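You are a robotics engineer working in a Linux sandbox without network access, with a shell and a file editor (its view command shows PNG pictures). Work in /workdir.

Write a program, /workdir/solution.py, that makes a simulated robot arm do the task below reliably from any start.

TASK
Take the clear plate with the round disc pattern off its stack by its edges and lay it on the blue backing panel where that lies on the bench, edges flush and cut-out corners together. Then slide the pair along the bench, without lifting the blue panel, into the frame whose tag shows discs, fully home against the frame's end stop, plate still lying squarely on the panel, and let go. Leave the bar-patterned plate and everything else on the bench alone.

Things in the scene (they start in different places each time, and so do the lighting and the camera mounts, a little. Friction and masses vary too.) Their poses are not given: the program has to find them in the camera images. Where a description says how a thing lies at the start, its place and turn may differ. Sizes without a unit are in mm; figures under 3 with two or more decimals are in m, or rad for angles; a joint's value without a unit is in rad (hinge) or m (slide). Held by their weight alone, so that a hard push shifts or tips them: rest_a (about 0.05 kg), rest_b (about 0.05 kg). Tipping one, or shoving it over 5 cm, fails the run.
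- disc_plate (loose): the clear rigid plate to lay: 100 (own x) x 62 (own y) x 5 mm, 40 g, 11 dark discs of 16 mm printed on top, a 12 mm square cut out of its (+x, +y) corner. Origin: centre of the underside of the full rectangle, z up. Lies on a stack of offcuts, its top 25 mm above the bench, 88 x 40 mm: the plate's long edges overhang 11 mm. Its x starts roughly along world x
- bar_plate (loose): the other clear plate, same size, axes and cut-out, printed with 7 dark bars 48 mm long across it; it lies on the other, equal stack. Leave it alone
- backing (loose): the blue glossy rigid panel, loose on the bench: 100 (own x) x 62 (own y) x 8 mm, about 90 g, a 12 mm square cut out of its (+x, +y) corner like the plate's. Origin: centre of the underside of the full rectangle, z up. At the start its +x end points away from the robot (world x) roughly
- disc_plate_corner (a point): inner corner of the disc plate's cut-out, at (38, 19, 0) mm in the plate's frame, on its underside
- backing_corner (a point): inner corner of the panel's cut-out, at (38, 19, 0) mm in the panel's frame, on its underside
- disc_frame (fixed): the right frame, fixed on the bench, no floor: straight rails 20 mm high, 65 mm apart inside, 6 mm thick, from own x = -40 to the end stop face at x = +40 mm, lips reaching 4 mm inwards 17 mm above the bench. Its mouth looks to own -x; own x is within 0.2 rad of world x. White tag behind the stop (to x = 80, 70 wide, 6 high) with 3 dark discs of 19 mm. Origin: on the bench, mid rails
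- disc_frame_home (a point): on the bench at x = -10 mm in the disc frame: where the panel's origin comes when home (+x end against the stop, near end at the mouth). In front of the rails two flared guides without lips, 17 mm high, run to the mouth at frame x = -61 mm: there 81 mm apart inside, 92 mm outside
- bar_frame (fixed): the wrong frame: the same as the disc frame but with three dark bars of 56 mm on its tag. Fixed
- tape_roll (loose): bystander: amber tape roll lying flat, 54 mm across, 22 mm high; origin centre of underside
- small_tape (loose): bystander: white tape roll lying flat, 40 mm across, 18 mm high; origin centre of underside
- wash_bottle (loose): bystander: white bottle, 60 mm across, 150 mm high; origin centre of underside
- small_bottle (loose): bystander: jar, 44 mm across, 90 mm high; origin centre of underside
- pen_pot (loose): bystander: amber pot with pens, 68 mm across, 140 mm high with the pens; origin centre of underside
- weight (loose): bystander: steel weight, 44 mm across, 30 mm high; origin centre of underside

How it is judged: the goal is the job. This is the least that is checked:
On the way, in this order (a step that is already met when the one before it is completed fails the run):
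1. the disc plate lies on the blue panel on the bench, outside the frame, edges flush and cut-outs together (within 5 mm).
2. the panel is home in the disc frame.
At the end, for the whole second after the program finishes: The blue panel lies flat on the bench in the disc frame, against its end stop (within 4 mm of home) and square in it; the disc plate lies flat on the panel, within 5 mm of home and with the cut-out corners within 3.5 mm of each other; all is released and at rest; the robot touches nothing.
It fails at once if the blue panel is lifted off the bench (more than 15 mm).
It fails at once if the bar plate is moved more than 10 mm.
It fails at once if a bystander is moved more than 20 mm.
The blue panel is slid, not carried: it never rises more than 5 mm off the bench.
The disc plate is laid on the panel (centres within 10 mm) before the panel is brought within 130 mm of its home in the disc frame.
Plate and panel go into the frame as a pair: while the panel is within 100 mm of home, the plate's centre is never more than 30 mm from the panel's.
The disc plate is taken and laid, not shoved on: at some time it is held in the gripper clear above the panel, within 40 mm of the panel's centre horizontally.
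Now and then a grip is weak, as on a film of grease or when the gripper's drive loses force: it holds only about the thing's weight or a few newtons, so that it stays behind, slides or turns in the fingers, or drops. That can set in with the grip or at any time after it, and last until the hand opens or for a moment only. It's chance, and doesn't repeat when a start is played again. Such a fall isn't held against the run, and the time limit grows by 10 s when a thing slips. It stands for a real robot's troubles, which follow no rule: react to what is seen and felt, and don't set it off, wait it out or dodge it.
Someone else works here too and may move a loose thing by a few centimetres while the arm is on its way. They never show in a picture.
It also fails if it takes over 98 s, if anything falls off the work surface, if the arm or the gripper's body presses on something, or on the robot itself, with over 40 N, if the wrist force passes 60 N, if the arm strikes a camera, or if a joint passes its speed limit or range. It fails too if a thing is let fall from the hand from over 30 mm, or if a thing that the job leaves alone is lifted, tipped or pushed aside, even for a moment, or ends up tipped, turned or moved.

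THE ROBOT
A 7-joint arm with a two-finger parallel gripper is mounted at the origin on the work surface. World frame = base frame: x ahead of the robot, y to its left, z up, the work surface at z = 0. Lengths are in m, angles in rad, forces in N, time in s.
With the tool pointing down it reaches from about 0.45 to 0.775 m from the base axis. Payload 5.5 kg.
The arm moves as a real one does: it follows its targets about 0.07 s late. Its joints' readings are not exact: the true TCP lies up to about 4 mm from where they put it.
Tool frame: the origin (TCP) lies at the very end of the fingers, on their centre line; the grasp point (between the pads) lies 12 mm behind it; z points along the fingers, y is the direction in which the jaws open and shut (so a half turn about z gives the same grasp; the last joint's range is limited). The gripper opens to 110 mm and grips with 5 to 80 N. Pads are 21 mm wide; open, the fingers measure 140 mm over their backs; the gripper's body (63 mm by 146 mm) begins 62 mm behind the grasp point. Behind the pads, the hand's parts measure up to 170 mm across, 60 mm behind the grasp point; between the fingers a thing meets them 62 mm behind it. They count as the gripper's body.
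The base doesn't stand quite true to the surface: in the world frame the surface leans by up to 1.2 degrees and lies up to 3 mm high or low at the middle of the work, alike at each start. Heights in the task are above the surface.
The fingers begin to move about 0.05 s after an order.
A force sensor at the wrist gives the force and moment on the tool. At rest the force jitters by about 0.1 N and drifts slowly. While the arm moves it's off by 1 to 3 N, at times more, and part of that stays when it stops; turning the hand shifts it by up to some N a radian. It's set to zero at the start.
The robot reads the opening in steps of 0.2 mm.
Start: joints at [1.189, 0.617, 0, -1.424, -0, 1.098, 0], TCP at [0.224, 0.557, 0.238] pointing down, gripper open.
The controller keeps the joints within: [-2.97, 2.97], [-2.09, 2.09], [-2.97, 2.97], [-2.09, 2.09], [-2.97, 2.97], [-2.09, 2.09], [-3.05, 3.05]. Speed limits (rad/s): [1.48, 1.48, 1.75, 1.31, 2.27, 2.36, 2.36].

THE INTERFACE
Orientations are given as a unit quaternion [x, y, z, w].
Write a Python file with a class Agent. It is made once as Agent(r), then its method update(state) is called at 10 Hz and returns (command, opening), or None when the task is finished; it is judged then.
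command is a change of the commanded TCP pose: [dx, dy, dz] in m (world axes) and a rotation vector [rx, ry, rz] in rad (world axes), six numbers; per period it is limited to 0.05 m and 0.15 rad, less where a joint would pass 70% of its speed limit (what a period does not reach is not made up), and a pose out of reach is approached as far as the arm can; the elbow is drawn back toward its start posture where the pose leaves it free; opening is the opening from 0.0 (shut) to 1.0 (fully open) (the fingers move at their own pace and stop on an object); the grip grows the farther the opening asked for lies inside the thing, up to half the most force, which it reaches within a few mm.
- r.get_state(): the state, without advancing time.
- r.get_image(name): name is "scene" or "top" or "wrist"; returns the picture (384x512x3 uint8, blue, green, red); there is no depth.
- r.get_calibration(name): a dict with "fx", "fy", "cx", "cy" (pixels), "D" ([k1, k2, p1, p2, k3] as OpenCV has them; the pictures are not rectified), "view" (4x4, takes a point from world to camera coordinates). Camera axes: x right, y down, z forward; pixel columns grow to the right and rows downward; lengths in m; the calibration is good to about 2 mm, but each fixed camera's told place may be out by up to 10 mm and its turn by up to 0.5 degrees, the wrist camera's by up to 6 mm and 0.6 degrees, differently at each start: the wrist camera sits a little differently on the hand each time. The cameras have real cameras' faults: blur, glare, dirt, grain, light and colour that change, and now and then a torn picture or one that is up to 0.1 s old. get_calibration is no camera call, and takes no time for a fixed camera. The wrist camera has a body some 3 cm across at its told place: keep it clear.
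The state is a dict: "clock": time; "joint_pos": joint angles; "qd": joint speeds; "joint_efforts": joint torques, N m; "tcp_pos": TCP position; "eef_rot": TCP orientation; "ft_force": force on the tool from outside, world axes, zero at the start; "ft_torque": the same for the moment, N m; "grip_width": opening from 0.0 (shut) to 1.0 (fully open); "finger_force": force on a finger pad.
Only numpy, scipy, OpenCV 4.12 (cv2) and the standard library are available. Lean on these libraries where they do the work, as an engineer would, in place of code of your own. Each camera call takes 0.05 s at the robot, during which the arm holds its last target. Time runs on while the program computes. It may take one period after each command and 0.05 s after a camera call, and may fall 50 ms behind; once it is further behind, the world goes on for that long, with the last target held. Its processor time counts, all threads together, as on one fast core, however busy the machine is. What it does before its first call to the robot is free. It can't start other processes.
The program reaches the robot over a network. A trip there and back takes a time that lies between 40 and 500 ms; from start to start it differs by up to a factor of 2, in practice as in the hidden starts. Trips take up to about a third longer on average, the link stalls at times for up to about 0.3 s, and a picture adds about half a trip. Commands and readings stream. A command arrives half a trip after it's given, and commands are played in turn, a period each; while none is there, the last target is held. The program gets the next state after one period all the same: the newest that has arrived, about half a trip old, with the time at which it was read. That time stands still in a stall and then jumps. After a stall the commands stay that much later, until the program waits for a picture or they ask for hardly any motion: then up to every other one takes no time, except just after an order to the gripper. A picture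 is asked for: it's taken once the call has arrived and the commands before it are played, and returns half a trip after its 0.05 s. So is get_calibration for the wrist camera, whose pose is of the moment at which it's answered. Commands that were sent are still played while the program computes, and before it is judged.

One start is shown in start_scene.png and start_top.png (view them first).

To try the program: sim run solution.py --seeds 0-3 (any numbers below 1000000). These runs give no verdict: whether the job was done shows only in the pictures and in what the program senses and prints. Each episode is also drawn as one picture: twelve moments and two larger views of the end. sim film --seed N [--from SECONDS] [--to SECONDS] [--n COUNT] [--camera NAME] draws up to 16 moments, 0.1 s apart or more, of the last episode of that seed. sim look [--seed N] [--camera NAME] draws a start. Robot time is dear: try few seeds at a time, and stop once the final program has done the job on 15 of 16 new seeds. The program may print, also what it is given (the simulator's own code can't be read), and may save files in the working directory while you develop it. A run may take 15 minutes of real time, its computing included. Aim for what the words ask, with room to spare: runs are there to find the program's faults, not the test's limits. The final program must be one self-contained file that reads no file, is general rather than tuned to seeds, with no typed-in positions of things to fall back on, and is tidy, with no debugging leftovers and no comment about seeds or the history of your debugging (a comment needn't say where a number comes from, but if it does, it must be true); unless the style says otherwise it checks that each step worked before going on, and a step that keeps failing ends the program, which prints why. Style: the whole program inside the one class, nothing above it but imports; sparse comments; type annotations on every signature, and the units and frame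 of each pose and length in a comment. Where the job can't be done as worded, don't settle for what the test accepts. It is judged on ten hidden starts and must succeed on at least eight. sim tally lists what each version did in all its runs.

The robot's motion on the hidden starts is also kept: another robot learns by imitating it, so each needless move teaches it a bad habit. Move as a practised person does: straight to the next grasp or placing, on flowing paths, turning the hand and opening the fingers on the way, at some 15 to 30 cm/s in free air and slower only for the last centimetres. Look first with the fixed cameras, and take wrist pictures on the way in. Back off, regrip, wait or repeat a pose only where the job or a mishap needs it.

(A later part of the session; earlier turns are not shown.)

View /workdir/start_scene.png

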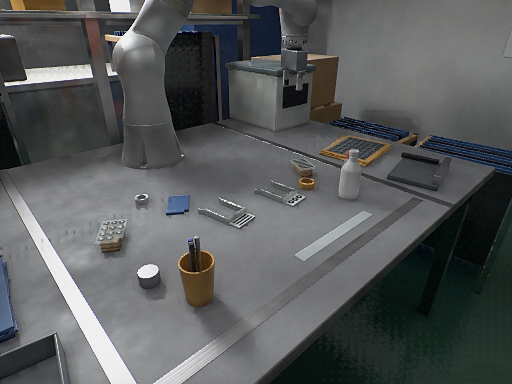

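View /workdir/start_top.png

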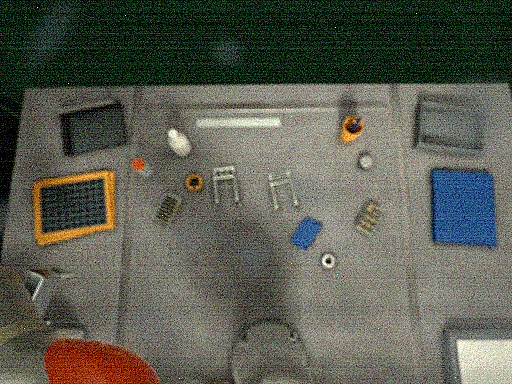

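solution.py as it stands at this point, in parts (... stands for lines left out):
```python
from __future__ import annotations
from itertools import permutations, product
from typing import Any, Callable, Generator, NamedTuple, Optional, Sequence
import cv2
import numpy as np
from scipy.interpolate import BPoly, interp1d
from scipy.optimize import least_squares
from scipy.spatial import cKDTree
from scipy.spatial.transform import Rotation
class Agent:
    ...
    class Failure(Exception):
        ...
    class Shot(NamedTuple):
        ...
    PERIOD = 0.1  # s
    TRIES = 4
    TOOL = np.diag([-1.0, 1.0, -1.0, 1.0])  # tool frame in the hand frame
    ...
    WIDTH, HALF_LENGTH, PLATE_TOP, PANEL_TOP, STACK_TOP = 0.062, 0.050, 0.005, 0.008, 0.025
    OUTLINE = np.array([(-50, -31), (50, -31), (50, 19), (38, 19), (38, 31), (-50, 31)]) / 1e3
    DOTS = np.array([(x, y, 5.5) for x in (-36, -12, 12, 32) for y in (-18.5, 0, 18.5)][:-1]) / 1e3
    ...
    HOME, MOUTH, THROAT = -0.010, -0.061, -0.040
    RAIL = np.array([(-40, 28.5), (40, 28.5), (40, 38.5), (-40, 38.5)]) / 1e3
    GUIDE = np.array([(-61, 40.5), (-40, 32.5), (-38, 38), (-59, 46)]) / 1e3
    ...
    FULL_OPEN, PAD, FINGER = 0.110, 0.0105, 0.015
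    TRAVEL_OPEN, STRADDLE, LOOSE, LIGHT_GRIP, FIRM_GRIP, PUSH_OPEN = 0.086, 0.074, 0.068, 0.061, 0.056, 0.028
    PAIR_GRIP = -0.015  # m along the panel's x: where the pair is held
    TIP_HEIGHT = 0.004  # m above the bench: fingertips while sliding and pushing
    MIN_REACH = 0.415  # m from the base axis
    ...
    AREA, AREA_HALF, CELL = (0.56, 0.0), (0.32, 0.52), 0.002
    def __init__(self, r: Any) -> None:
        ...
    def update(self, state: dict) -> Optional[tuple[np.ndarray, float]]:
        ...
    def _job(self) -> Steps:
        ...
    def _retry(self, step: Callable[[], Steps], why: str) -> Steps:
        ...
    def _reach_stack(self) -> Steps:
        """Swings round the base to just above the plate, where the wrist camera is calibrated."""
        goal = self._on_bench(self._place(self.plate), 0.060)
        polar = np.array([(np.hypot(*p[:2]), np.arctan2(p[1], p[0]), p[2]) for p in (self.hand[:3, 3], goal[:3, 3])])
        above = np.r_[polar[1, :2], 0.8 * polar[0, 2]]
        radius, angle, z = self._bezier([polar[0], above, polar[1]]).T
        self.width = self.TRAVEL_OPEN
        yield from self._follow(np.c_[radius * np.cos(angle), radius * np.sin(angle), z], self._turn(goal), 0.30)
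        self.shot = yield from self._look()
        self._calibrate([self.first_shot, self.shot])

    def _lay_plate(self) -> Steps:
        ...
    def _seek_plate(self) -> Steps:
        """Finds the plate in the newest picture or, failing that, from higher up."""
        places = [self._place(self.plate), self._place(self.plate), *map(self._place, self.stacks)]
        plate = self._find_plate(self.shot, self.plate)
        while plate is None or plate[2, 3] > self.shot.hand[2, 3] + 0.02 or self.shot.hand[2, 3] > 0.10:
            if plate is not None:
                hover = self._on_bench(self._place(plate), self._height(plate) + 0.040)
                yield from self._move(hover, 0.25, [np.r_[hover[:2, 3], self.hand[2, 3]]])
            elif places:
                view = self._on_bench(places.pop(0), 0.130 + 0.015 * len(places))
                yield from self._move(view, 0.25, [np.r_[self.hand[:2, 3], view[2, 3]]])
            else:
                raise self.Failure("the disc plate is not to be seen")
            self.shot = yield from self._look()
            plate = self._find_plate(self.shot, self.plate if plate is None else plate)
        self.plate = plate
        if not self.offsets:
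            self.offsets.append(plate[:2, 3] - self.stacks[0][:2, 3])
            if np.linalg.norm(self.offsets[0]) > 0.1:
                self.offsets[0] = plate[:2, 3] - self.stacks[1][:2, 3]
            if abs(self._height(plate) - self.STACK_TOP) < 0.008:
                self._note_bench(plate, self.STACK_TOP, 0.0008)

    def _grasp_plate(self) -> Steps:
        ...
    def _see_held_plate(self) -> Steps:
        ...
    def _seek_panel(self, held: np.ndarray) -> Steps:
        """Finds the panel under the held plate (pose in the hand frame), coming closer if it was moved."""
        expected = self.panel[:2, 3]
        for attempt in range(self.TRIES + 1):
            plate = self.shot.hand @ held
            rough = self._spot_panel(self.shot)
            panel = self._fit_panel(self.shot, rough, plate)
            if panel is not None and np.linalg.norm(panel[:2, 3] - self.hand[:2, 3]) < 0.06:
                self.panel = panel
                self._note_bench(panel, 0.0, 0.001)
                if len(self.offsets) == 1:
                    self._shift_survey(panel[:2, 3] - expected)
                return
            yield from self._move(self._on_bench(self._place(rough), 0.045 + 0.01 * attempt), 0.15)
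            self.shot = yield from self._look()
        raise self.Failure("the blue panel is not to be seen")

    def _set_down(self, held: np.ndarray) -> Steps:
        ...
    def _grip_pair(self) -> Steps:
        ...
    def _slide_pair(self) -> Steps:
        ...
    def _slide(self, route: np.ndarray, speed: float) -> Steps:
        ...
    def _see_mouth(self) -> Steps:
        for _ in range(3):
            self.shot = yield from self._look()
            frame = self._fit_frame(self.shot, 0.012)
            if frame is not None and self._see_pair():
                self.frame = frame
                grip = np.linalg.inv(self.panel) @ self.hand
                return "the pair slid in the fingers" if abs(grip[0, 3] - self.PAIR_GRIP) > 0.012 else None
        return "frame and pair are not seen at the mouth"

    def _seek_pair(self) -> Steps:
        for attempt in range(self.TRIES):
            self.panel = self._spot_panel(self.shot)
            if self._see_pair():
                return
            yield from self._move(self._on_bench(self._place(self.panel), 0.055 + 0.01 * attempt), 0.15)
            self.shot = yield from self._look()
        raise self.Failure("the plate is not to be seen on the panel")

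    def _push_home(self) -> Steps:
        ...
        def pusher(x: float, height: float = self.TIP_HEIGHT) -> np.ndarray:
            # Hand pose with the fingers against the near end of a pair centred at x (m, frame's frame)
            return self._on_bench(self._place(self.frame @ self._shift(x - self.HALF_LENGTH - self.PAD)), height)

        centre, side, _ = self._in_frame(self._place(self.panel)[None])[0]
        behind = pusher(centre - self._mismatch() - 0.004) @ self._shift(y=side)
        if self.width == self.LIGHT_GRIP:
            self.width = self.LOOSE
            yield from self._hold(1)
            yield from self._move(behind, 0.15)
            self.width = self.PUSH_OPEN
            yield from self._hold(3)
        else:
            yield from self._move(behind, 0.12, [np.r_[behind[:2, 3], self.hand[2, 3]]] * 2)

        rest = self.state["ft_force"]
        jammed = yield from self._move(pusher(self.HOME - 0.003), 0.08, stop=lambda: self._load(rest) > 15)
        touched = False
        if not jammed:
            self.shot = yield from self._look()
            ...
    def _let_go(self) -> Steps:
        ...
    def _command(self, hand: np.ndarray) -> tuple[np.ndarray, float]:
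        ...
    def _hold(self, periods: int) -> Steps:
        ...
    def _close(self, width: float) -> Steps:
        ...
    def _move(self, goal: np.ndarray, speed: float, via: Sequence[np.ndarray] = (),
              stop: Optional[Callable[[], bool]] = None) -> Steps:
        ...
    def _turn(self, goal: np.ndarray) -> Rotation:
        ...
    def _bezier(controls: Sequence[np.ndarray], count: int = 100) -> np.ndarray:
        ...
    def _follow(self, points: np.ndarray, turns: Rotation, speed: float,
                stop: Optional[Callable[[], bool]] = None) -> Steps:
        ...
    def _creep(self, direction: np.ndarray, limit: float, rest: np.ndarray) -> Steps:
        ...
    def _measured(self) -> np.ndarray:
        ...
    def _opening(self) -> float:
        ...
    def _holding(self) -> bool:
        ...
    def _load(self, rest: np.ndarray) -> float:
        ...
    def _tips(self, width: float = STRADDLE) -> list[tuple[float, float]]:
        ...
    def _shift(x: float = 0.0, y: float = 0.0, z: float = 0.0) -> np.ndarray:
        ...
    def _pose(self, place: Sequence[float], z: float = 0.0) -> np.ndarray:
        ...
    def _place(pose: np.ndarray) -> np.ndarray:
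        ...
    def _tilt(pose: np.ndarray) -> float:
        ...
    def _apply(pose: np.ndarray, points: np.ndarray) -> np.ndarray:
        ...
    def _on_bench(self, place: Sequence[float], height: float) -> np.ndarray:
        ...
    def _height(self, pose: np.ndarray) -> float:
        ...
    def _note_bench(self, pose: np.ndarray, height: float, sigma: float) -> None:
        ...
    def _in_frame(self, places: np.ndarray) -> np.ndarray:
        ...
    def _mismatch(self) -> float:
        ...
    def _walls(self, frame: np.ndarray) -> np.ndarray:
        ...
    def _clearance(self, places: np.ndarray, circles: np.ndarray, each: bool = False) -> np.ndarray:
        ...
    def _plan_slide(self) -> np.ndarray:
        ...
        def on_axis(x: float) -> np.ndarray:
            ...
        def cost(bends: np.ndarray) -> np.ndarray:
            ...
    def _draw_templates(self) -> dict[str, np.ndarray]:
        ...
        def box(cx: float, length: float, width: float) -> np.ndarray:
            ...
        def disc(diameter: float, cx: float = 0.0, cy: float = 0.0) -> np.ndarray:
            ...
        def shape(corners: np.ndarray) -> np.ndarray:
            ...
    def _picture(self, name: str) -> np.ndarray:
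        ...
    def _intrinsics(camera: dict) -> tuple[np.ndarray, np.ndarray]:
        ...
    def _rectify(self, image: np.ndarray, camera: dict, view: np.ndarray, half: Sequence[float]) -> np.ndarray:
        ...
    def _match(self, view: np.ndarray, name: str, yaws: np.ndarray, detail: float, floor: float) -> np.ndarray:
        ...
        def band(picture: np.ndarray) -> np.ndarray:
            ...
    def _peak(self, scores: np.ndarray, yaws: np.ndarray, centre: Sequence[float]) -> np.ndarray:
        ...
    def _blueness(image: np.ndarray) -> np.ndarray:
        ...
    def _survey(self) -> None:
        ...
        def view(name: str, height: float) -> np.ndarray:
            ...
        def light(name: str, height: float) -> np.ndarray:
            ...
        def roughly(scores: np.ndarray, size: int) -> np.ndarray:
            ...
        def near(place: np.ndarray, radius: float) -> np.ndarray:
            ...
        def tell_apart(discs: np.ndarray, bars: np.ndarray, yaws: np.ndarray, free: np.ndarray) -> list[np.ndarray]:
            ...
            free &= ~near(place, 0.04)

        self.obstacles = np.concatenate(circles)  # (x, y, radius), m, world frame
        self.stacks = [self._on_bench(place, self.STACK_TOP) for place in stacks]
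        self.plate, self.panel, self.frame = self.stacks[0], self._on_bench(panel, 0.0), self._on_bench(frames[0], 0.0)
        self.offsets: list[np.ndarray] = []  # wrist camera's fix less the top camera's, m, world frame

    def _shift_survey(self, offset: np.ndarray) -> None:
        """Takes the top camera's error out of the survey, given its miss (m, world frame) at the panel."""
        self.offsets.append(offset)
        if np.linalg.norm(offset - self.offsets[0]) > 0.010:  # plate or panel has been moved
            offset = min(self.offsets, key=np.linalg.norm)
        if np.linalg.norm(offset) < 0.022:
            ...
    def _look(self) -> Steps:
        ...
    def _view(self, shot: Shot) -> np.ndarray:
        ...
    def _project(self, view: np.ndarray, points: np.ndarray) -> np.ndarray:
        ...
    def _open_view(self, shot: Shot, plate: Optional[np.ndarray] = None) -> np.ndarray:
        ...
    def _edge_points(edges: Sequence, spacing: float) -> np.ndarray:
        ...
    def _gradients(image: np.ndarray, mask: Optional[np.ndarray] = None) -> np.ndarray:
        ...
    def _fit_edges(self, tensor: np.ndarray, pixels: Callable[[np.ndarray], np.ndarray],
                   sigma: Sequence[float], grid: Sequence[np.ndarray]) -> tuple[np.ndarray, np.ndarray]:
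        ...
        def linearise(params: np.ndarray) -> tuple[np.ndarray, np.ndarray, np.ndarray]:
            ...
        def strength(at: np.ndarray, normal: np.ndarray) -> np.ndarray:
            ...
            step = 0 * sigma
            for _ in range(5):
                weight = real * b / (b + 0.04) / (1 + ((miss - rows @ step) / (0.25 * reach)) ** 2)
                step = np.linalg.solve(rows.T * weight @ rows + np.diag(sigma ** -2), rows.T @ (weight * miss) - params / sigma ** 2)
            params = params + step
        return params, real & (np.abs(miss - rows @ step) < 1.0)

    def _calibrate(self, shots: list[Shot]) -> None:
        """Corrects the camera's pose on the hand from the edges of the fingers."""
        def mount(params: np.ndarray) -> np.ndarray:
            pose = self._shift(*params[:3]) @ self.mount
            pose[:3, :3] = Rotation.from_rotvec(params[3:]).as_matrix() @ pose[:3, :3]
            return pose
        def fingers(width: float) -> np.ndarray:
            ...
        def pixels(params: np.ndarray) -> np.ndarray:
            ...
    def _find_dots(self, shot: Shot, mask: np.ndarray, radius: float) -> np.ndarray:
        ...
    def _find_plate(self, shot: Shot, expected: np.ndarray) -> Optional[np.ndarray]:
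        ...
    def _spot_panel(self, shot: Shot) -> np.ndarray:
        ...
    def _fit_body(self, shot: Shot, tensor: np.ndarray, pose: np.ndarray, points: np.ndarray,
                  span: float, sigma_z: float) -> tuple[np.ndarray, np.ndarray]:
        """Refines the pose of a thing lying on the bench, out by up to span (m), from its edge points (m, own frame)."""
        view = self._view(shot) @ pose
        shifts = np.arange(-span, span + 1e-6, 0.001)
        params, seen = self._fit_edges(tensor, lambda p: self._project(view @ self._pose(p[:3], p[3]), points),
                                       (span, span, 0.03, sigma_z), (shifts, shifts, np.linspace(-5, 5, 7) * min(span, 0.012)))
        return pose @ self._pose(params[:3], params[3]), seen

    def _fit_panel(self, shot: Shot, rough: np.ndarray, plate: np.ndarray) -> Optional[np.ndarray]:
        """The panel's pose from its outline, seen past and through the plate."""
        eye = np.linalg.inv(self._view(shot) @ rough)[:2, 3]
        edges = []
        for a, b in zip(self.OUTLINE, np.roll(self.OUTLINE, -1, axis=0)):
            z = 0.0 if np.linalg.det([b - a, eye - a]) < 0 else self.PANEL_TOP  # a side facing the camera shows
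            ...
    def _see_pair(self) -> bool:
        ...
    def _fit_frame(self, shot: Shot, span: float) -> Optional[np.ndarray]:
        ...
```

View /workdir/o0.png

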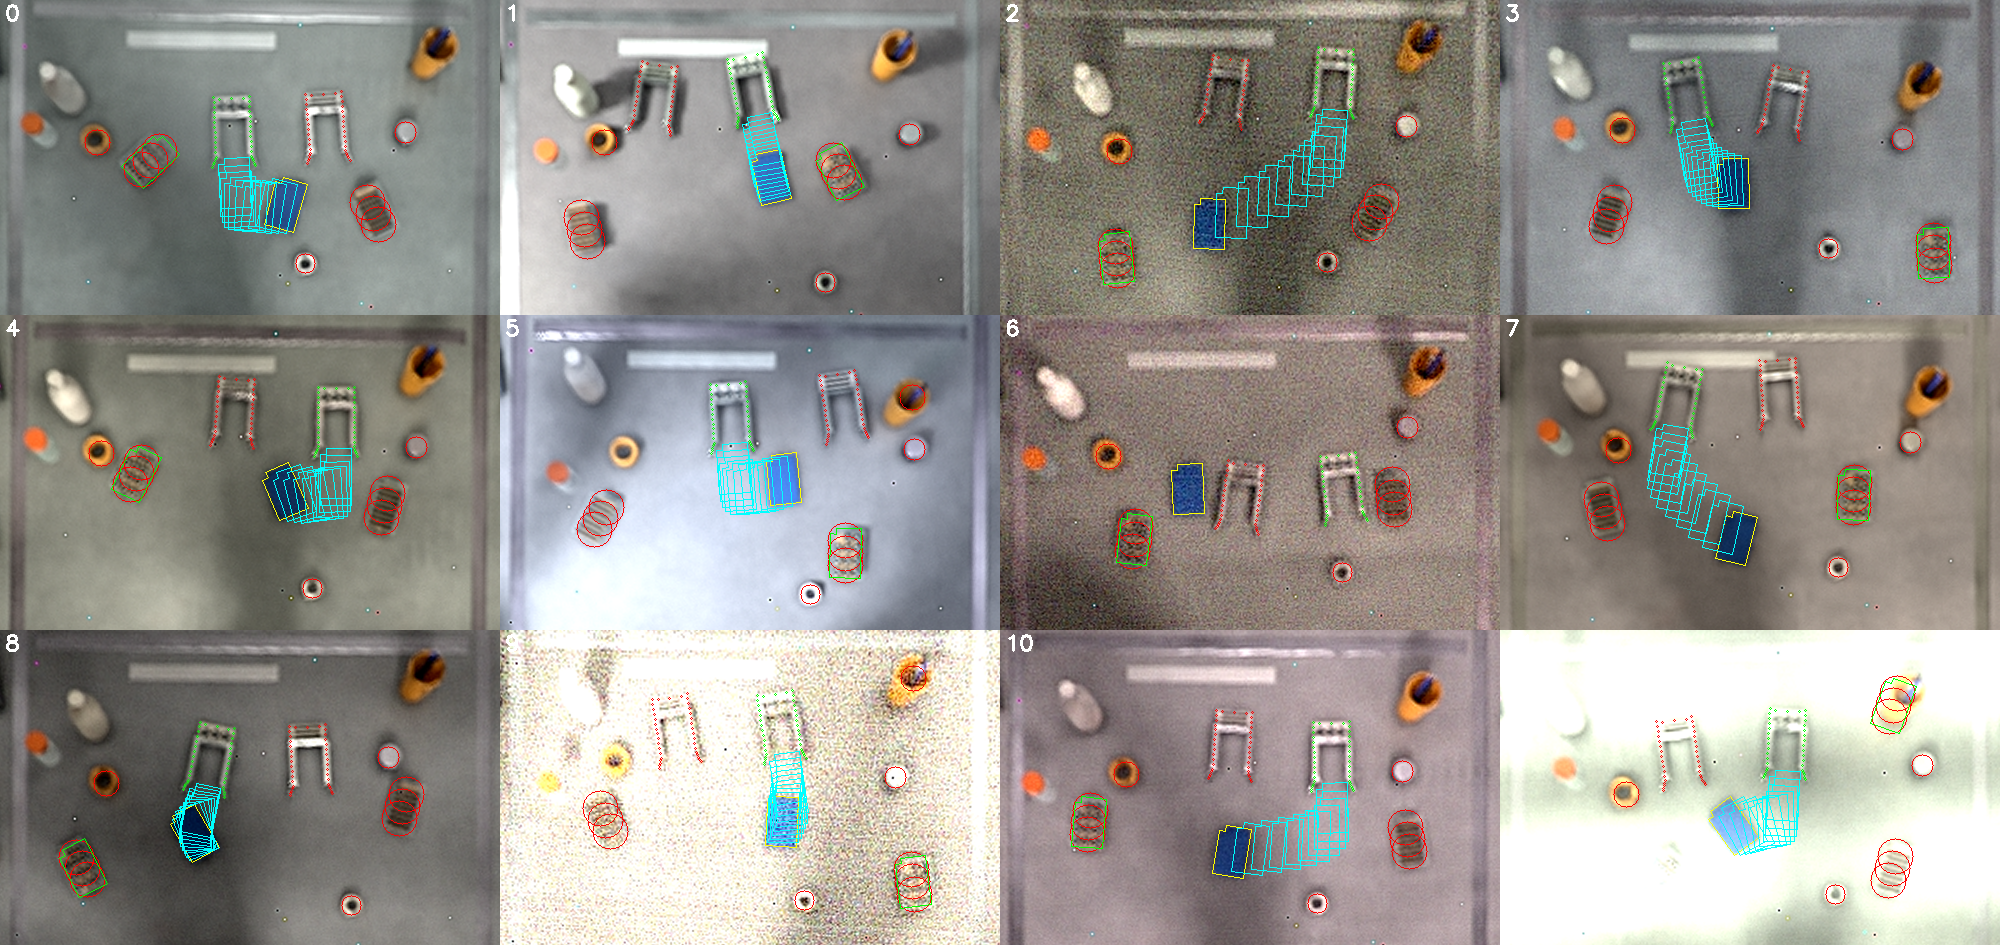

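```bash
cd /workdir; cat > devtail.py <<'E'

import pickle, time
_Base = Agent
class _Rec:
    def __init__(s, r): s.r=r; s.d={}
    def get_state(s):
        st=s.r.get_state(); s.d.setdefault('st',st); return st
    def get_calibration(s,n): s.d[n+'c']=s.r.get_calibration(n); return s.d[n+'c']
    def get_image(s,n):
        im=s.r.get_image(n); s.d.setdefault(n,[]).append(im); return im
class Agent(_Base):
    def __init__(s,r):
        np.set_printoptions(precision=1,suppress=True,linewidth=200)
        s.rec=_Rec(r); super().__init__(s.rec); s.log=[]; s.calls=[]; s.fn=None; s.n=0
        for nm in ('_find_plate','_fit_panel','_fit_frame','_spot_panel','_calibrate','_note_bench','_shift_survey','_survey'): s.wrap(nm)
    def fmt(s,T):
        if T is None: return None
        p=s._place(T); return f"x{p[0]*1e3:.1f} y{p[1]*1e3:.1f} yaw{np.degrees(p[2]):.1f} h{s._height(T)*1e3:.1f} tilt{np.degrees(s._tilt(T)):.1f}"
    def wrap(s,nm):
        f=getattr(s,nm)
        def g(*a):
            pre={k:getattr(s,k,None) for k in('mount','bench','bench_cov','panel','frame','plate')}
            t=time.process_time(); o=f(*a); t=time.process_time()-t
            x={'_calibrate':lambda:((s.mount[:3,3]-pre['mount'][:3,3])*1e3),'_note_bench':lambda:(a[1],round((a[0][2,3]-a[1])*1e3,1),s.bench*1e3),'_shift_survey':lambda:np.array(s.offsets).ravel()*1e3,'_survey':lambda:[s.fmt(T) for T in (s.plate,s.panel,s.frame)]}.get(nm,lambda:s.fmt(o))()
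            print(f"  {s.state['clock']:.1f} {nm} {x} [{t*1e3:.0f}ms]")
            cv=lambda v:('shot',len(s.rec.d['wrist'])-1,v.hand,v.width) if isinstance(v,s.Shot) else [cv(u) for u in v] if isinstance(v,list) else v
            s.calls.append((nm,[cv(v) for v in a],pre,o)); s.dirty=True
            return o
        setattr(s,nm,g)
    def _creep(s,d,l,rest):
        a=s.hand[:3,3]; t=s.state['clock']; o=yield from super()._creep(d,l,rest)
        print(f"  {t:.1f}-{s.state['clock']:.1f} creep {o} went {(s.hand[:3,3]-a)@d*1e3:.2f}"); return o
    def save(s):
        if s.fn is None: s.fn=f"/workdir/data/r_{int(s.rec.d['top'][0].sum())}.pkl"; print(s.fn)
        pickle.dump(dict(s.rec.d,log=s.log,calls=s.calls),open(s.fn,'wb'))
    def update(s,st):
        try: o=super().update(st)
        except Exception: s.save(); raise
        g=s.steps;nm=[]
        while g is not None and hasattr(g,'gi_code'): nm.append(g.gi_code.co_name); g=g.gi_yieldfrom
        s.log.append((st,s.hand,s.width,'/'.join(nm[2:])))
        if o is None or getattr(s,'dirty',0) or len(s.log)%5==0: s.save(); s.dirty=False
        return o
E
cat > go.sh <<'E'
#!/bin/bash
cd /workdir; cat solution.py devtail.py > dev.py; sim run dev.py --seeds $1 > out.txt 2>&1
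python3 - <<'P'
import re,os
t=open('/workdir/out.txt').read()
for b in re.split(r'(?m)^(?=seed \d+:)',t):
    m=re.match(r'seed (\d+):',b);f=re.search(r'/workdir/data/r_\d+.pkl',b)
    if m and f and os.path.exists(f[0]): os.rename(f[0],f'/workdir/data/r{m[1]}.pkl')
P
cat out.txt >> all.txt; grep -v 'data/r_' out.txt
E
cat > lg.py <<'E'
import pickle,sys,numpy as np
np.set_printoptions(precision=1,suppress=True,linewidth=200)
d=pickle.load(open(f'data/r{sys.argv[1]}.pkl','rb'))
for st,h,w,n in d['log']:
    if float(sys.argv[2])<=st['clock']<=float(sys.argv[3]): print(f"{st['clock']:.2f}",st['tcp_pos']*1e3,(h[:3,3]-st['tcp_pos'])*1e3,st['ft_force'],f"{w*1e3:.1f} {st['grip_width']*110:.1f} {st['finger_force']:.1f}",n.replace('_move/_follow','m').replace('_',''))
E
chmod +x go.sh; ./go.sh 7; python3 lg.py 7 9 40
```

```text
seed 7: ran (24.74 s, 3.14 s of it while the program computed)
  peaks (forces smoothed over 0.04 s; joint_speed as a share of its limit): {'wrist_N': 6.26, 'joint_speed': 0.36}
  printed:
      0.0 _survey ['x521.2 y-206.3 yaw-2.5 h25.0 tilt0.6', 'x435.5 y27.2 yaw-13.8 h0.0 tilt0.6', 'x700.4 y146.7 yaw-11.1 h0.0 tilt0.6'] [4961ms]
      8.1 _calibrate [ 0.7 -1.6 -0.3] [192ms]
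      8.1 _find_plate x495.7 y-209.7 yaw177.5 h25.7 tilt0.6 [23ms]
      8.1 _note_bench (0.025, np.float64(-1.4), array([ 0.7, -0. ,  9.9])) [0ms]
    14.3 s: the fingers missed the plate
      14.3 _find_plate None [30ms]
      15.5 _find_plate None [51ms]
      16.2 _find_plate None [59ms]
      20.4 _find_plate None [48ms]
      23.4 _find_plate None [7ms]
    Stopped: the disc plate is not to be seen
seed 7 drawn, picture: /workdir/pics/film_16_7.png
1 run
9.03 [ 509.4 -208.    55.1] [-2.4 -0.4 -0.8] [-1.6 -4.1  0. ] 74.0 74.0 0.0 layplate/graspplate/m
9.11 [ 508.7 -208.1   54.9] [-2.4 -0.4 -0.8] [-1.6 -4.3 -1. ] 74.0 74.0 0.0 layplate/graspplate/m
9.22 [ 507.8 -208.2   54.6] [-2.2 -0.3 -0.8] [-1.7 -4.7 -0.8] 74.0 74.0 0.0 layplate/graspplate/m
9.34 [ 506.8 -208.4   54.3] [-1.8 -0.3 -0.7] [-2.  -4.8 -0.2] 74.0 74.0 0.0 layplate/graspplate/m
9.43 [ 506.1 -208.5   54. ] [-1.8 -0.3 -0.7] [-3.3 -4.5 -0.5] 74.0 74.0 0.0 layplate/graspplate/m
9.54 [ 505.4 -208.6   53.8] [-1.6 -0.2 -0.7] [-2.6 -4.1 -0.2] 74.0 74.0 0.0 layplate/graspplate/m
9.63 [ 504.8 -208.7   53.5] [-1.5 -0.2 -0.7] [-3.3 -4.1  0.3] 74.0 74.0 0.0 layplate/graspplate/m
9.74 [ 504.2 -208.7   53.3] [-1.4 -0.2 -0.7] [-3.5 -4.5 -0.2] 74.0 74.0 0.0 layplate/graspplate/m
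9.83 [ 503.7 -208.8   53.1] [-1.4 -0.2 -0.7] [-3.8 -4.2 -0.2] 74.0 74.0 0.0 layplate/graspplate/m
9.93 [ 503.2 -208.9   52.8] [-1.3 -0.2 -0.8] [-3.6 -5.1 -0.3] 74.0 74.0 0.0 layplate/graspplate/m
10.04 [ 502.7 -209.    52.5] [-1.2 -0.2 -0.8] [-4.3 -3.8 -0.3] 74.0 74.0 0.0 layplate/graspplate/m
10.13 [ 502.3 -209.    52.3] [-1.2 -0.2 -0.8] [-4.  -3.7 -0.5] 74.0 74.0 0.0 layplate/graspplate/m
10.23 [ 501.8 -209.1   52. ] [-1.2 -0.2 -0.8] [-4.4 -3.1 -0.3] 74.0 74.0 0.0 layplate/graspplate/m
10.32 [ 501.5 -209.1   51.8] [-1.2 -0.2 -0.9] [-5.1 -3.3 -0.6] 74.0 74.0 0.0 layplate/graspplate/m
10.43 [ 501.1 -209.2   51.5] [-1.1 -0.2 -0.9] [-4.8 -3.4  0.2] 74.0 74.0 0.0 layplate/graspplate/m
10.53 [ 500.7 -209.2   51.2] [-1.  -0.2 -1. ] [-5.2 -4.   0.5] 74.0 74.0 0.0 layplate/graspplate/m
10.62 [ 500.3 -209.3   50.9] [-1.1 -0.2 -1.1] [-5.5 -3.3  1. ] 74.0 74.0 0.0 layplate/graspplate/m
10.72 [ 499.9 -209.4   50.6] [-1.  -0.1 -1.1] [-6.4 -2.4  0.5] 74.0 74.0 0.0 layplate/graspplate/m
10.82 [ 499.6 -209.4   50.2] [-1.  -0.1 -1.2] [-5.5 -2.3  0.5] 74.0 74.0 0.0 layplate/graspplate/m
10.94 [ 499.2 -209.4   49.8] [-0.9 -0.1 -1.2] [-5.4 -2.4 -0.3] 74.0 74.0 0.0 layplate/graspplate/m
11.03 [ 498.9 -209.5   49.5] [-0.9 -0.1 -1.3] [-4.9 -1.8  0.1] 74.0 74.0 0.0 layplate/graspplate/m
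11.14 [ 498.6 -209.5   49. ] [-0.8 -0.1 -1.4] [-5.8 -1.3 -0.9] 74.0 74.0 0.0 layplate/graspplate/m
11.22 [ 498.4 -209.6   48.6] [-0.8 -0.1 -1.6] [-6.5 -1.6  0.1] 74.0 74.0 0.0 layplate/graspplate/m
11.33 [ 498.  -209.6   48.1] [-0.8 -0.1 -1.7] [-5.5 -1.5  0.4] 74.0 74.0 0.0 layplate/graspplate/m
11.37 [ 498.  -209.6   47.9] [-0.9 -0.1 -2.3] [-6.  -0.6 -0.5] 74.0 74.0 0.0 layplate/graspplate/m
11.37 [ 498.  -209.6   47.9] [-1.2 -0.1 -3.3] [-6.  -0.6 -0.5] 74.0 74.0 0.0 layplate/graspplate/m
11.63 [ 497.5 -209.7   47.1] [-1.  -0.1 -3.6] [-5.6 -1.   0.1] 74.0 74.0 0.0 layplate/graspplate/m
11.73 [ 497.5 -209.7   47. ] [-1.3 -0.1 -5.3] [-5.7 -1.2  0.4] 74.0 74.0 0.0 layplate/graspplate/m
11.83 [ 497.3 -209.7   46.4] [-1.3 -0.1 -7.3] [-5.4 -0.8 -0.6] 74.0 74.0 0.0 layplate/graspplate/m
11.91 [ 497.1 -209.7   45.9] [ -1.4  -0.1 -13.5] [-5.8  0.3  0.6] 74.0 74.0 0.0 layplate/graspplate/m
12.03 [ 496.8 -209.8   44.7] [ -1.1   0.  -18.5] [-5.6  0.5 -0.3] 74.0 74.0 0.0 layplate/graspplate/m
12.14 [ 496.5 -209.8   43.4] [ -0.8   0.1 -19.2] [-5.4  0.7  0.3] 74.0 74.0 0.0 layplate/graspplate/m
12.21 [ 496.3 -209.8   42.3] [ -0.6   0.1 -18.1] [-4.7  0.8  0.9] 56.0 74.0 0.0 layplate/graspplate/close
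12.33 [ 496.1 -209.8   39. ] [ -0.4   0.1 -14.8] [-4.7  0.8  1.5] 56.0 74.0 0.0 layplate/graspplate/close
12.42 [ 495.8 -209.8   34. ] [-0.2  0.1 -9.8] [-4.8  0.5 -0.1] 56.0 74.0 0.0 layplate/graspplate/close
12.51 [ 495.7 -209.8   28.2] [ 0.  0. -4.] [-5.2  0.3 -1. ] 56.0 74.0 0.0 layplate/graspplate/close
12.63 [ 495.6 -209.7   24.4] [ 0.1 -0.  -0.2] [-4.8  0.9 -0.9] 56.0 73.4 0.0 layplate/graspplate/close
12.74 [ 495.6 -209.7   24.1] [ 0. -0.  0.] [-4.8  0.9  0. ] 86.0 61.1 40.0 layplate/letgo/hold
12.83 [ 495.7 -209.7   24.1] [ 0. -0.  0.] [-4.9  0.6 -0.1] 86.0 61.1 40.0 layplate/letgo/hold
12.93 [ 495.7 -209.7   24.1] [ 0.  -0.   2.5] [-4.8  0.8 -0.2] 86.0 61.1 40.0 layplate/letgo/m
13.03 [ 495.7 -209.7   24.1] [ 0.  -0.   9.8] [-4.8  1.  -0.2] 86.0 61.1 40.0 layplate/letgo/m
13.14 [ 495.7 -209.7   24.1] [ 0. -0. 22.] [-4.8  0.9  0. ] 86.0 62.7 0.0 layplate/letgo/m
13.24 [ 495.7 -209.7   24.1] [ 0.  -0.  37.1] [-4.8  0.7  0.3] 86.0 82.0 0.0 layplate/letgo/m
13.34 [ 495.6 -209.7   24.4] [ 0.  -0.  48.8] [-4.7  0.4 -0.8] 86.0 85.5 0.0 layplate/letgo/m
13.43 [ 495.6 -209.7   26.8] [ 0.1 -0.1 55. ] [-4.8  0.1 -1.8] 86.0 85.9 0.0 layplate/letgo/m
13.54 [ 495.6 -209.6   34.6] [ 0.1 -0.1 52.3] [-5.   0.  -2.9] 86.0 86.1 0.0 layplate/letgo/m
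13.63 [ 495.6 -209.7   45.6] [ 0.1  0.  43. ] [-5.3  0.2 -1. ] 86.0 86.1 0.0 layplate/letgo/m
13.73 [ 495.7 -209.7   60. ] [-0.  -0.  28.6] [-5.  -0.1  0.3] 86.0 86.1 0.0 layplate/letgo/look/hold
13.82 [ 495.8 -209.7   71.4] [-0.1 -0.1 19.9] [-5.1  0.5  1.3] 86.0 86.1 0.0 layplate/seekplate/m
14.37 [ 495.7 -209.7   88.6] [ 0.   0.  10.2] [-5.1  0.5 -0.4] 86.0 86.1 0.0 layplate/seekplate/m
14.47 [ 495.6 -209.6   89.6] [ 0.  -0.1 22. ] [-5.1  0.3 -0.6] 86.0 86.1 0.0 layplate/seekplate/m
14.57 [ 495.6 -209.6   94. ] [ 0.1 -0.1 35. ] [-4.7  0.9 -1.2] 86.0 86.1 0.0 layplate/seekplate/m
14.66 [ 495.6 -209.6  102.4] [ 0.1 -0.1 42.7] [-5.5  1.1 -1.4] 86.0 86.1 0.0 layplate/seekplate/m
14.77 [ 495.6 -209.7  116.6] [ 0.1 -0.1 41. ] [-5.   0.6 -1.4] 86.0 86.1 0.0 layplate/seekplate/m
14.88 [ 495.8 -209.7  134.7] [-0.1 -0.1 31.8] [-4.7  1.1  0.8] 86.0 86.1 0.0 layplate/seekplate/m
14.97 [ 495.8 -209.8  149.5] [-0.1  0.  22.3] [-5.  -0.3  1. ] 86.0 86.1 0.0 layplate/seekplate/m
15.05 [ 495.8 -209.8  158.3] [-0.1  0.  15.3] [-4.6  0.4  1.5] 86.0 86.1 0.0 layplate/seekplate/m
15.18 [ 495.8 -209.7  168.4] [-0.1  0.   5.2] [-4.6  1.  -0.1] 86.0 86.1 0.0 layplate/seekplate/look/hold
15.22 [ 495.8 -209.7  170.6] [-0.1  0.   0.7] [-4.5  0.6  1.3] 86.0 86.1 0.0 layplate/seekplate/m
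15.58 [ 495.7 -209.7  173.6] [ 0.   0.  -8.6] [-5.1  0.6 -0.1] 86.0 86.1 0.0 layplate/seekplate/m
15.68 [ 495.7 -209.7  172.8] [ -0.1   0.  -12.6] [-5.   0.6  0.2] 86.0 86.1 0.0 layplate/seekplate/m
15.78 [ 495.8 -209.7  169.5] [ -0.1   0.  -10.9] [-4.2  0.5  0.7] 86.0 86.1 0.0 layplate/seekplate/m
15.88 [ 495.7 -209.7  164.4] [ 0.  -0.  -5.8] [-4.8  0.9  0.4] 86.0 86.1 0.0 layplate/seekplate/look/hold
15.99 [ 495.6 -209.7  159.9] [ 0.1 -0.  -2.5] [-5.3  0.7 -0.3] 86.0 86.1 0.0 layplate/seekplate/m
16.31 [ 495.7 -209.7  158.6] [ 0.2  0.  -2.4] [-5.   0.6 -0. ] 86.0 86.1 0.0 layplate/seekplate/m
16.40 [ 495.7 -209.7  158.2] [ 0.3  0.  -2.9] [-5.1  0.2  0.3] 86.0 86.1 0.0 layplate/seekplate/m
16.50 [ 495.8 -209.7  157. ] [ 0.4  0.  -2.3] [-4.8  0.6  0.4] 86.0 86.1 0.0 layplate/seekplate/m
16.61 [ 495.9 -209.7  155.9] [ 0.5  0.  -1.8] [-4.9  0.2 -0.4] 86.0 86.1 0.0 layplate/seekplate/m
16.71 [ 496.1 -209.6  155.1] [ 0.5  0.  -1.5] [-5.   0.1 -0. ] 86.0 86.1 0.0 layplate/seekplate/m
16.80 [ 496.2 -209.6  154.5] [ 0.6  0.1 -1.5] [-4.9 -0.2  0.2] 86.0 86.1 0.0 layplate/seekplate/m
16.89 [ 496.4 -209.6  154. ] [ 0.6  0.1 -1.4] [-5.6 -1.  -0. ] 86.0 86.1 0.0 layplate/seekplate/m
16.99 [ 496.6 -209.6  153.5] [ 0.6  0.1 -1.3] [-5.8 -1.   0.1] 86.0 86.1 0.0 layplate/seekplate/m
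17.10 [ 496.8 -209.6  153. ] [ 0.6  0.1 -1.2] [-5.4 -0.7 -0.1] 86.0 86.1 0.0 layplate/seekplate/m
17.19 [ 497.  -209.5  152.7] [ 0.6  0.1 -1.1] [-5.5 -1.5  0.7] 86.0 86.1 0.0 layplate/seekplate/m
17.28 [ 497.1 -209.5  152.3] [ 0.7  0.1 -1.1] [-5.4 -2.2  0.1] 86.0 86.1 0.0 layplate/seekplate/m
17.40 [ 497.4 -209.5  151.8] [ 0.7  0.1 -1. ] [-6.2 -2.   0.3] 86.0 86.1 0.0 layplate/seekplate/m
17.51 [ 497.6 -209.5  151.5] [ 0.7  0.1 -0.9] [-6.  -2.  -0.9] 86.0 86.1 0.0 layplate/seekplate/m
17.61 [ 497.8 -209.4  151.1] [ 0.7  0.1 -0.9] [-5.6 -2.5  0.1] 86.0 86.1 0.0 layplate/seekplate/m
17.70 [ 498.1 -209.4  150.8] [ 0.7  0.1 -0.9] [-5.6 -2.6 -0.2] 86.0 86.1 0.0 layplate/seekplate/m
17.78 [ 498.3 -209.4  150.6] [ 0.8  0.1 -0.9] [-5.1 -2.2 -0.6] 86.0 86.1 0.0 layplate/seekplate/m
17.89 [ 498.6 -209.3  150.3] [ 0.8  0.1 -0.8] [-5.1 -2.7 -0.3] 86.0 86.1 0.0 layplate/seekplate/m
18.00 [ 498.8 -209.3  149.9] [ 0.8  0.1 -0.8] [-4.4 -3.3  0.8] 86.0 86.1 0.0 layplate/seekplate/m
18.10 [ 499.1 -209.3  149.7] [ 0.9  0.1 -0.8] [-4.8 -3.2 -0.5] 86.0 86.1 0.0 layplate/seekplate/m
18.21 [ 499.4 -209.2  149.4] [ 0.9  0.1 -0.7] [-4.2 -3.9  0.2] 86.0 86.1 0.0 layplate/seekplate/m
18.31 [ 499.7 -209.2  149.1] [ 0.9  0.1 -0.7] [-4.7 -4.6 -0.1] 86.0 86.1 0.0 layplate/seekplate/m
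18.41 [ 500.  -209.1  148.8] [ 0.9  0.1 -0.7] [-4.  -3.6  0.3] 86.0 86.1 0.0 layplate/seekplate/m
18.48 [ 500.2 -209.1  148.6] [ 1.1  0.1 -0.8] [-4.4 -4.1  0.3] 86.0 86.1 0.0 layplate/seekplate/m
18.60 [ 500.6 -209.   148.3] [ 1.1  0.1 -0.7] [-3.8 -4.4 -0.6] 86.0 86.1 0.0 layplate/seekplate/m
18.71 [ 501.  -209.   148.1] [ 1.1  0.1 -0.7] [-4.  -4.3  0.1] 86.0 86.1 0.0 layplate/seekplate/m
18.80 [ 501.3 -209.   147.9] [ 1.2  0.2 -0.7] [-2.8 -4.1  0.3] 86.0 86.1 0.0 layplate/seekplate/m
18.91 [ 501.8 -208.9  147.6] [ 1.2  0.2 -0.7] [-4.  -4.8  0.5] 86.0 86.1 0.0 layplate/seekplate/m
18.99 [ 502.1 -208.8  147.4] [ 1.4  0.2 -0.7] [-3.  -4.4 -0.5] 86.0 86.1 0.0 layplate/seekplate/m
19.10 [ 502.6 -208.8  147.1] [ 1.4  0.2 -0.7] [-1.1 -4.9 -0.1] 86.0 86.1 0.0 layplate/seekplate/m
19.20 [ 503.  -208.7  146.9] [ 1.6  0.2 -0.7] [-1.8 -4.6 -0.6] 86.0 86.1 0.0 layplate/seekplate/m
19.31 [ 503.6 -208.6  146.6] [ 1.7  0.2 -0.7] [-2.2 -5.  -0.2] 86.0 86.1 0.0 layplate/seekplate/m
19.41 [ 504.1 -208.6  146.4] [ 1.9  0.2 -0.7] [-2.1 -5.2 -0.2] 86.0 86.1 0.0 layplate/seekplate/m
19.51 [ 504.7 -208.5  146.1] [ 2.2  0.3 -0.8] [-2.2 -3.7 -0.6] 86.0 86.1 0.0 layplate/seekplate/m
19.60 [ 505.3 -208.4  145.9] [ 2.9  0.4 -0.9] [-1.  -4.1 -0. ] 86.0 86.1 0.0 layplate/seekplate/m
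19.71 [ 506.2 -208.3  145.6] [ 3.6  0.5 -0.9] [-0.9 -4.3  0.1] 86.0 86.1 0.0 layplate/seekplate/m
19.81 [ 507.2 -208.2  145.3] [ 6.   0.8 -1.2] [-1.  -4.  -0.1] 86.0 86.1 0.0 layplate/seekplate/m
19.91 [ 508.5 -208.   144.9] [10.6  1.4 -1.3] [-0.6 -3.7 -0.2] 86.0 86.1 0.0 layplate/seekplate/m
20.01 [ 510.5 -207.8  144.5] [10.7  1.5 -0.9] [-1.2 -3.9 -0. ] 86.0 86.1 0.0 layplate/seekplate/m
20.08 [ 513.1 -207.4  144.2] [ 8.1  1.1 -0.5] [-1.5 -3.4  0.3] 86.0 86.1 0.0 layplate/seekplate/look/hold
20.18 [ 518.4 -206.7  143.8] [ 2.6  2.7 -1.4] [ 1.4 -2.9 -0.1] 86.0 86.1 0.0 layplate/seekplate/m
20.52 [ 521.2 -206.2  143.7] [-0.7 10.2 -2.7] [-0.5 -3.5 -0.1] 86.0 86.1 0.0 layplate/seekplate/m
20.62 [ 521.1 -205.5  143.2] [-1.5 23.1 -3.4] [-0.4 -4.3 -0. ] 86.0 86.1 0.0 layplate/seekplate/m
20.73 [ 520.8 -201.7  141.9] [-2.5 38.4 -3.3] [-0.8 -4.6  0.1] 86.0 86.1 0.0 layplate/seekplate/m
20.82 [ 520.3 -193.3  140.7] [-3.5 53.5 -3.1] [ 0.1 -4.8  0.7] 86.0 86.1 0.0 layplate/seekplate/m
20.92 [ 519.4 -178.6  139.5] [-4.2 62.7 -2.6] [-0.6 -4.6  0.5] 86.0 86.1 0.0 layplate/seekplate/m
21.01 [ 518.3 -160.6  138.5] [-4.6 68.5 -2.2] [ 0.1 -4.1  0.1] 86.0 86.1 0.0 layplate/seekplate/m
21.12 [ 516.6 -135.3  137.5] [-4.6 67.2 -1.7] [ 0.1 -2.9 -0.2] 86.0 86.1 0.0 layplate/seekplate/m
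21.22 [ 515.1 -111.3  136.8] [-4.6 67.3 -1.4] [ 0.5 -2.9  0. ] 86.0 86.1 0.0 layplate/seekplate/m
21.32 [513.5 -87.4 136.2] [-4.6 67.5 -1.1] [-0.  -3.3 -0.5] 86.0 86.1 0.0 layplate/seekplate/m
21.42 [511.9 -63.4 135.8] [-4.6 67.5 -1. ] [-0.4 -2.8  0. ] 86.0 86.1 0.0 layplate/seekplate/m
21.52 [510.3 -39.4 135.4] [-4.6 67.6 -0.8] [-0.2 -3.   0.3] 86.0 86.1 0.0 layplate/seekplate/m
21.62 [508.6 -13.4 135. ] [-4.5 65.6 -0.7] [ 0.2 -2.7 -1.7] 86.0 86.1 0.0 layplate/seekplate/m
21.73 [507.   10.7 134.8] [-4.6 65.7 -0.6] [ 0.5 -4.4 -0.9] 86.0 86.1 0.0 layplate/seekplate/m
21.81 [505.6  30.7 134.6] [-4.8 69.7 -0.5] [-0.3 -3.5 -0.6] 86.0 86.1 0.0 layplate/seekplate/m
21.93 [503.8  58.8 134.3] [-4.5 65.7 -0.4] [ 0.3 -2.9 -0.5] 86.0 86.1 0.0 layplate/seekplate/m
22.01 [502.4  78.9 134.2] [-4.8 69.7 -0.4] [-0.5 -2.2  0.4] 86.0 86.1 0.0 layplate/seekplate/m
22.02 [502.2  82.9 134.2] [-6.1 89.8 -0.4] [-0.4 -2.8  0.5] 86.0 86.1 0.0 layplate/seekplate/m
22.23 [499.2 124.3 134. ] [-4.8 72.6 -0.3] [-0.7  2.3  0.2] 86.0 86.1 0.0 layplate/seekplate/m
22.32 [498.6 137.  133.9] [-5.7 83.7 -0.2] [ 0.8 -5.6  0.2] 86.0 86.1 0.0 layplate/seekplate/m
22.41 [497.3 157.  133.8] [-5.9 85.3 -0.2] [ 1.3 -3.3  0.2] 86.0 86.1 0.0 layplate/seekplate/m
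22.50 [495.8 179.3 133.8] [-5.5 80.6 -0.2] [ 0.1 -3.7  0.3] 86.0 86.1 0.0 layplate/seekplate/m
22.62 [493.9 207.3 133.7] [-4.5 66.  -0.1] [ 0.2 -3.8  0.5] 86.0 86.1 0.0 layplate/seekplate/m
22.72 [492.4 230.2 133.7] [-3.6 52.1 -0.1] [ 0.5 -3.  -0.4] 86.0 86.1 0.0 layplate/seekplate/m
22.81 [491.1 248.6 133.6] [-2.6 38.2 -0. ] [ 0.5 -1.8 -0.2] 86.0 86.1 0.0 layplate/seekplate/m
22.92 [489.9 265.8 133.6] [-1.7 25.4 -0. ] [ 0.3 -1.9  0.3] 86.0 86.1 0.0 layplate/seekplate/m
23.02 [489.1 277.4 133.6] [-0.9 13.8 -0. ] [-0.2 -2.8 -0.7] 86.0 86.1 0.0 layplate/seekplate/look/hold
23.12 [488.6 284.8 133.6] [-0.4  6.4 -0. ] [-0.3 -2.5 -0. ] 86.0 86.1 0.0
```

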